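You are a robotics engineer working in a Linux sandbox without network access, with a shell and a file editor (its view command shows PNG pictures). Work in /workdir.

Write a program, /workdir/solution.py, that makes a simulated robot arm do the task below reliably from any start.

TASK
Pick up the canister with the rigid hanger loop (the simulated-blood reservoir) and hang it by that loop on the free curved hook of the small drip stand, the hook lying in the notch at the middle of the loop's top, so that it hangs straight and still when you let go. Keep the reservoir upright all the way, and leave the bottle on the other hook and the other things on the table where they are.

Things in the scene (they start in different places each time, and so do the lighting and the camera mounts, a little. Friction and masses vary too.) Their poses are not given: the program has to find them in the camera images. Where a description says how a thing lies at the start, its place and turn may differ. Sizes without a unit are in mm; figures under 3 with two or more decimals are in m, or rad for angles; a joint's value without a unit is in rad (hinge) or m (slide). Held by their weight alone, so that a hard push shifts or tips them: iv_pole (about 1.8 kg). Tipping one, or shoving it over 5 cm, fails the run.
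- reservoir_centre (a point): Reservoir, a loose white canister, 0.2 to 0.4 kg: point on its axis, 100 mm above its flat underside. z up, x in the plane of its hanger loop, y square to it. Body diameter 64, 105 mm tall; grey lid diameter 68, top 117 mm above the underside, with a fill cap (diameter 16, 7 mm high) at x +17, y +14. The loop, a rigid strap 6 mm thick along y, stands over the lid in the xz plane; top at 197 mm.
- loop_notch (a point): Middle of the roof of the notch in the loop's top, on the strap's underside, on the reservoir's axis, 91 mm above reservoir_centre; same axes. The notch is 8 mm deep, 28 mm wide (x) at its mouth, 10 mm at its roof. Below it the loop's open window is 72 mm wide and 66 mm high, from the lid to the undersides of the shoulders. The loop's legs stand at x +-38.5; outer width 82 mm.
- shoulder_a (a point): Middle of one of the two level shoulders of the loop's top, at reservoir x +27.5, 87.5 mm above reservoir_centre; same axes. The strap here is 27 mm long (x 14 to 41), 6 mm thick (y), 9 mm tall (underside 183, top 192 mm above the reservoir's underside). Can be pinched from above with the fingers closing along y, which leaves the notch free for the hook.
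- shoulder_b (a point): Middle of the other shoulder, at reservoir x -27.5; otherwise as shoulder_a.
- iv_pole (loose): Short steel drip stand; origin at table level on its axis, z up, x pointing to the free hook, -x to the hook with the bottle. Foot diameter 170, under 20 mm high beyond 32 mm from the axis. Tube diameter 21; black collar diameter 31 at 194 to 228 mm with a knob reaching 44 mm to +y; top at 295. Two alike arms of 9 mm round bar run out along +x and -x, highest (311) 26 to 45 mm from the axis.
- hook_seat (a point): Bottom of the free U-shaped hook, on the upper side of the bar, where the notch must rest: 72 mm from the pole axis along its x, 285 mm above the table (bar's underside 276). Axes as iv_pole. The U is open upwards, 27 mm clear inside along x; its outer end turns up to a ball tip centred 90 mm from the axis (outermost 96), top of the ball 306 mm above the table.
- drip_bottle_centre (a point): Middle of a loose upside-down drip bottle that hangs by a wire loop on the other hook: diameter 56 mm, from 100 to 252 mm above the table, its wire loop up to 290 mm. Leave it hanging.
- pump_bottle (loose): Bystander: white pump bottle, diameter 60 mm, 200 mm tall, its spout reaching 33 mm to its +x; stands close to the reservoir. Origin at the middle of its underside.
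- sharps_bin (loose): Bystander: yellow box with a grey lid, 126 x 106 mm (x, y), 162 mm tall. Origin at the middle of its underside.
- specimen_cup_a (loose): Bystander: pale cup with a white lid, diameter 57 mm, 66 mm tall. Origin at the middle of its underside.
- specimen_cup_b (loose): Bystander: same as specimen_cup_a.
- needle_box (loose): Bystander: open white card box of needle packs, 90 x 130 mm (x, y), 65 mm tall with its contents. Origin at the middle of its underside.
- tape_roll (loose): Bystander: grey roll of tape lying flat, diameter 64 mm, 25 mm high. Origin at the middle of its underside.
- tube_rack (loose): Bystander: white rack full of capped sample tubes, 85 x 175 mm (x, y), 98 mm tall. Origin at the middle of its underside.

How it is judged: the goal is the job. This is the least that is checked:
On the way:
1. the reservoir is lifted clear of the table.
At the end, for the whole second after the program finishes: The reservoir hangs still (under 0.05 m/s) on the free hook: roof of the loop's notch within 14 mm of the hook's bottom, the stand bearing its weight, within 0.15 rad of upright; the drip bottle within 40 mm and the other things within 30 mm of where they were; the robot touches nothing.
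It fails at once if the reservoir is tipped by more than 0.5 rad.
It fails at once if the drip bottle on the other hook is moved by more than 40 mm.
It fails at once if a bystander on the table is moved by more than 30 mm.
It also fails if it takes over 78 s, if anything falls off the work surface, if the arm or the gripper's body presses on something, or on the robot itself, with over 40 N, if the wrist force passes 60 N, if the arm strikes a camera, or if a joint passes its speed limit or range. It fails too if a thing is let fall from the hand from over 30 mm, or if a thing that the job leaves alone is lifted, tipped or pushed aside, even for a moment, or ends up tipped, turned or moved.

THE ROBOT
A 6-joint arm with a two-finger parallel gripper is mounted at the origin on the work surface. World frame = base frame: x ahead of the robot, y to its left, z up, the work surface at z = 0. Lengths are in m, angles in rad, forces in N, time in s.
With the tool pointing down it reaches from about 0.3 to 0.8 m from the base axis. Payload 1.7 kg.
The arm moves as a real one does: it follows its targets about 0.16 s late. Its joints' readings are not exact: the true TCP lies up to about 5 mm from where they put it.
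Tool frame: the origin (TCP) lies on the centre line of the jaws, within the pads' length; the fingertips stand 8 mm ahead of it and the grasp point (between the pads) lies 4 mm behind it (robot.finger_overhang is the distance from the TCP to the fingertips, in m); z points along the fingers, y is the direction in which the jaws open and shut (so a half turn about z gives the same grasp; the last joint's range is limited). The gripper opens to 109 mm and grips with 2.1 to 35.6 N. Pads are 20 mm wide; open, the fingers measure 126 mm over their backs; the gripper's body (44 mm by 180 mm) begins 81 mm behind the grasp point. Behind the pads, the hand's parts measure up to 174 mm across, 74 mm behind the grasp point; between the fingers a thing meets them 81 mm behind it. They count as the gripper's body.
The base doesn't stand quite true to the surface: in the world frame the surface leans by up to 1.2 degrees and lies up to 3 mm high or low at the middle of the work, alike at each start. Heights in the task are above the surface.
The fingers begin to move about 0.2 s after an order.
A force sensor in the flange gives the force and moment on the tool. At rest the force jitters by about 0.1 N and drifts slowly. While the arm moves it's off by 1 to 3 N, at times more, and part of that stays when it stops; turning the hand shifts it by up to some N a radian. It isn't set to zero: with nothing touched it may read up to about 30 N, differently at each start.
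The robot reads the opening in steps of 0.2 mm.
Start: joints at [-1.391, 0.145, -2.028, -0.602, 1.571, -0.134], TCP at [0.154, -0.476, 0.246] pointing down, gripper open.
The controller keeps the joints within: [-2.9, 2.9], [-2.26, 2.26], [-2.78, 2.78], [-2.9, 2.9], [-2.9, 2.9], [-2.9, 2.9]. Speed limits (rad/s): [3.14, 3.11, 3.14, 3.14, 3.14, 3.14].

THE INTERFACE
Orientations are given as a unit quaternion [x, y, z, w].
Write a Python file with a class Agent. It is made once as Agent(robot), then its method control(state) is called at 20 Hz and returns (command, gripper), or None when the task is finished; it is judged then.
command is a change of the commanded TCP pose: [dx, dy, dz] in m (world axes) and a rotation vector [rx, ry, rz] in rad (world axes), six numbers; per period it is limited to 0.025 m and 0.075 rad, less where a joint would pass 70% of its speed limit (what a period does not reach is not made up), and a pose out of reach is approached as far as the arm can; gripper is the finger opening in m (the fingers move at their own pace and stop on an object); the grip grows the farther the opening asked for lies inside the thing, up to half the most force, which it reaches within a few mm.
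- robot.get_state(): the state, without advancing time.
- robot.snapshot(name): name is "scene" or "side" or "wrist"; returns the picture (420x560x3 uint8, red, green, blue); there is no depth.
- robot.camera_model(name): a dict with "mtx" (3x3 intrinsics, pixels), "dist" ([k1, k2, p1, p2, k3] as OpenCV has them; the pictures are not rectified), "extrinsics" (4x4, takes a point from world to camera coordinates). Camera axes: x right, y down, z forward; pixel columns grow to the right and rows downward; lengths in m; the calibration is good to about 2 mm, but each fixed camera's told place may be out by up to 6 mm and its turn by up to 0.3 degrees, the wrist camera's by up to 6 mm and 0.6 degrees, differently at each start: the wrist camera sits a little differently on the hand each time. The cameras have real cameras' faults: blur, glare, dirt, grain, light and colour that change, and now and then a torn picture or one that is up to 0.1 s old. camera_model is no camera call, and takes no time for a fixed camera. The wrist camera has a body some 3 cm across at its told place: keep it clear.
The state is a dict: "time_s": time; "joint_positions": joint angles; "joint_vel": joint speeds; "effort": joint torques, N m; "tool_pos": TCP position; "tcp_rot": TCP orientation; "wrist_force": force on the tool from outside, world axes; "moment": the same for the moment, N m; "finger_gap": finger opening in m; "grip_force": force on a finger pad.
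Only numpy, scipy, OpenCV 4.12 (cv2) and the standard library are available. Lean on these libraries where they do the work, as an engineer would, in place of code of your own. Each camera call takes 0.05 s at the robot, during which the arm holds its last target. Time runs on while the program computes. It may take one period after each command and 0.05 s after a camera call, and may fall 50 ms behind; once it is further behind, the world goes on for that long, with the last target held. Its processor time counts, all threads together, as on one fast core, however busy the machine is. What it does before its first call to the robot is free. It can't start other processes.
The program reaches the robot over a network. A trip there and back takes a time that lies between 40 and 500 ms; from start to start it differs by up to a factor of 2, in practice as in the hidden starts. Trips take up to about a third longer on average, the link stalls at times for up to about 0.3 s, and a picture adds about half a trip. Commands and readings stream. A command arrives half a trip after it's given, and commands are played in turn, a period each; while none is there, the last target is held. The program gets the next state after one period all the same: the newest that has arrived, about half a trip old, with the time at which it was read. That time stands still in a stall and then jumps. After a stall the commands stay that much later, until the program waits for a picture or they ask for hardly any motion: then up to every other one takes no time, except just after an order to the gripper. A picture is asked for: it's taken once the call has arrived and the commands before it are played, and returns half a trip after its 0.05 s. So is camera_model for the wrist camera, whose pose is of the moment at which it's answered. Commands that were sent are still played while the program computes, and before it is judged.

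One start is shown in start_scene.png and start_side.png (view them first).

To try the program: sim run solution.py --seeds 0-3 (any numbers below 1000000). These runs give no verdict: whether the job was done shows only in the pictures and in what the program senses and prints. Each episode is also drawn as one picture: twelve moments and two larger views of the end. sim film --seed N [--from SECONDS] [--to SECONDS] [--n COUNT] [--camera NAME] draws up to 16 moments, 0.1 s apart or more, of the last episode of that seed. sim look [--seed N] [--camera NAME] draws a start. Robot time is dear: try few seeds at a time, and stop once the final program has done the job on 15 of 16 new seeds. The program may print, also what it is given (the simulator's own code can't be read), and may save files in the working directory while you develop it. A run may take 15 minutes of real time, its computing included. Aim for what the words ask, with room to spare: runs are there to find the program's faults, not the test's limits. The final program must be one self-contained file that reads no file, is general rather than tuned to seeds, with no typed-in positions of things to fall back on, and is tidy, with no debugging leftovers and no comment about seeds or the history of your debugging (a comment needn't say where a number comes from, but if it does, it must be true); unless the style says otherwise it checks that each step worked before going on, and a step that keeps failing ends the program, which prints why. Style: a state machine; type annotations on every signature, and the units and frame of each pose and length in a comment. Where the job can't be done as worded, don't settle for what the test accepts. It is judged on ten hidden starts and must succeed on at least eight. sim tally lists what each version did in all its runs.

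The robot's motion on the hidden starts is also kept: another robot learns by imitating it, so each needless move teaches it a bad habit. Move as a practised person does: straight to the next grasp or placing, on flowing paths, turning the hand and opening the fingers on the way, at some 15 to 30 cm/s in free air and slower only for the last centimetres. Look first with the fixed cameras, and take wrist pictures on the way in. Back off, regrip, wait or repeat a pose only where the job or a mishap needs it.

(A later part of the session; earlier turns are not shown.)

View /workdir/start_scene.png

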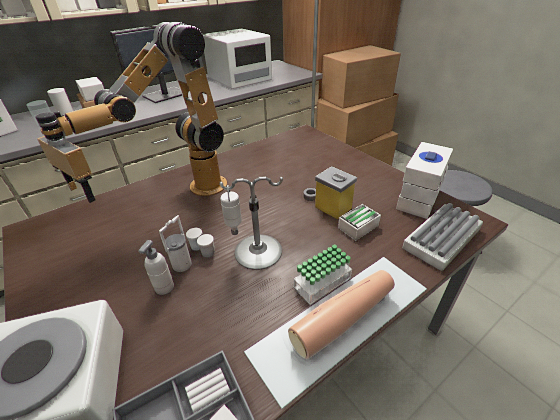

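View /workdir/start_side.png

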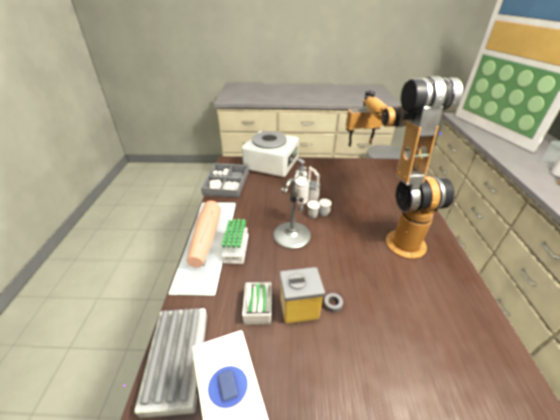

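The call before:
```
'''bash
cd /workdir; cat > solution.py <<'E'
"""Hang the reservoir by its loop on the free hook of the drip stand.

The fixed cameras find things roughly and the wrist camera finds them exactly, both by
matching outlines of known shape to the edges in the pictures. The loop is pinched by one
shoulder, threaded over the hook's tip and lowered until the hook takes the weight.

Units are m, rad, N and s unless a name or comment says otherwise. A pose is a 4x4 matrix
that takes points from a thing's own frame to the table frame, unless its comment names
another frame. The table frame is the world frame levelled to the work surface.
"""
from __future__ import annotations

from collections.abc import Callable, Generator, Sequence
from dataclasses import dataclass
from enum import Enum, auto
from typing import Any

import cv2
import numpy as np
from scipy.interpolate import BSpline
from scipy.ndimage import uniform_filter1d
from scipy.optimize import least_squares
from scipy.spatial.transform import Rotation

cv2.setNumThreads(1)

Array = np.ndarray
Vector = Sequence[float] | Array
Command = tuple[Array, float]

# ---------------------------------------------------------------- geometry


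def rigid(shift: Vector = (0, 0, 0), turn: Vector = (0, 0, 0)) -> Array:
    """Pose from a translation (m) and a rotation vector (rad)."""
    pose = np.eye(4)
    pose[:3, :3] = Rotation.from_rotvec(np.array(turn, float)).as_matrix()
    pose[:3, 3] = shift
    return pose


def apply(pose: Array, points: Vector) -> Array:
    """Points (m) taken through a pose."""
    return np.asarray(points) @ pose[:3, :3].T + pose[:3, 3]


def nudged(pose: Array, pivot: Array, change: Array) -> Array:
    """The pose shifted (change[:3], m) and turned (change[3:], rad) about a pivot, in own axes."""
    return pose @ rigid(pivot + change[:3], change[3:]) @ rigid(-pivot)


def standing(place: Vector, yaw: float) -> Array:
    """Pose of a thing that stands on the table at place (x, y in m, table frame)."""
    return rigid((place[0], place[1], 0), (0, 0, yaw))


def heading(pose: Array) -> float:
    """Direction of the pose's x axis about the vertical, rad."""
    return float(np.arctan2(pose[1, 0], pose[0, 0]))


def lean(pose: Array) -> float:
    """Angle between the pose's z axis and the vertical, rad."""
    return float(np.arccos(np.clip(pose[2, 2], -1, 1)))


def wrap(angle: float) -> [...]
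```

View /workdir/pics/z.png

```text
data/g00_1009.pkl 0.54 0.04 T 4.7 3.9 clr 0.035 0.016 zmax 0.24 0.32 yaw [-1.257  1.257 -0.105] pump [-0.099  0.006] bin 0.394
data/g01_1010.pkl 0.49 0.04 T 4.0 3.0 clr 0.014 0.016 zmax 0.29 0.32 yaw [-1.257 -1.047 -0.524] pump [-0.096  0.018] bin 0.316
data/g02_1008.pkl 0.46 0.05 T 1.9 3.1 clr 0.036 0.016 zmax 0.24 0.32 yaw [-1.257 -1.606 -2.269] pump [0.104 0.004] bin 0.423
data/g03_1011.pkl 0.50 0.05 T 2.4 4.0 clr 0.036 0.015 zmax 0.24 0.32 yaw [-1.257 -2.374 -1.222] pump [ 0.093 -0.007] bin 0.382
data/g04_1346.pkl 0.52 0.05 T 3.5 4.5 clr 0.037 0.008 zmax 0.29 0.44 yaw [-1.257 -1.676 -2.478] pump [ 0.097 -0.006] bin 0.273
data/g05_1607.pkl 0.48 0.04 T 2.5 3.6 clr 0.035 0.016 zmax 0.24 0.32 yaw [-1.257 -0.279 -1.571] pump [-0.096 -0.015] bin 0.318
data/g06_1613.pkl 0.50 0.05 T 4.1 4.8 clr 0.035 0.009 zmax 0.29 0.44 yaw [-1.257 -0.838  0.524] pump [-0.096  0.001] bin 0.260
data/g07_1610.pkl 0.47 0.04 T 2.4 3.4 clr 0.035 0.016 zmax 0.24 0.32 yaw [-1.257 -2.025 -1.85 ] pump [-0.091  0.031] bin 0.294
data/g08_1883.pkl 0.49 0.04 T 3.4 3.8 clr 0.035 -0.007 zmax 0.24 0.44 yaw [-1.257 -0.768 -1.082] pump [-0.113  0.002] bin 0.197
data/g09_2200.pkl 0.44 0.04 T 3.5 4.2 clr 0.035 -0.022 zmax 0.24 0.44 yaw [-1.257 -0.977 -1.99 ] pump [-0.098 -0.002] bin 0.181
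data/g10_2258.pkl 0.51 0.04 T 4.2 4.2 clr 0.028 0.015 zmax 0.29 0.32 yaw [-1.257  0.489  0.314] pump [ 0.1   -0.008] bin 0.210
data/g11_2261.pkl 0.44 0.04 T 3.8 4.5 clr 0.033 0.003 zmax 0.24 0.44 yaw [-1.257  0.209 -0.035] pump [-0.101 -0.015] bin 0.252
```

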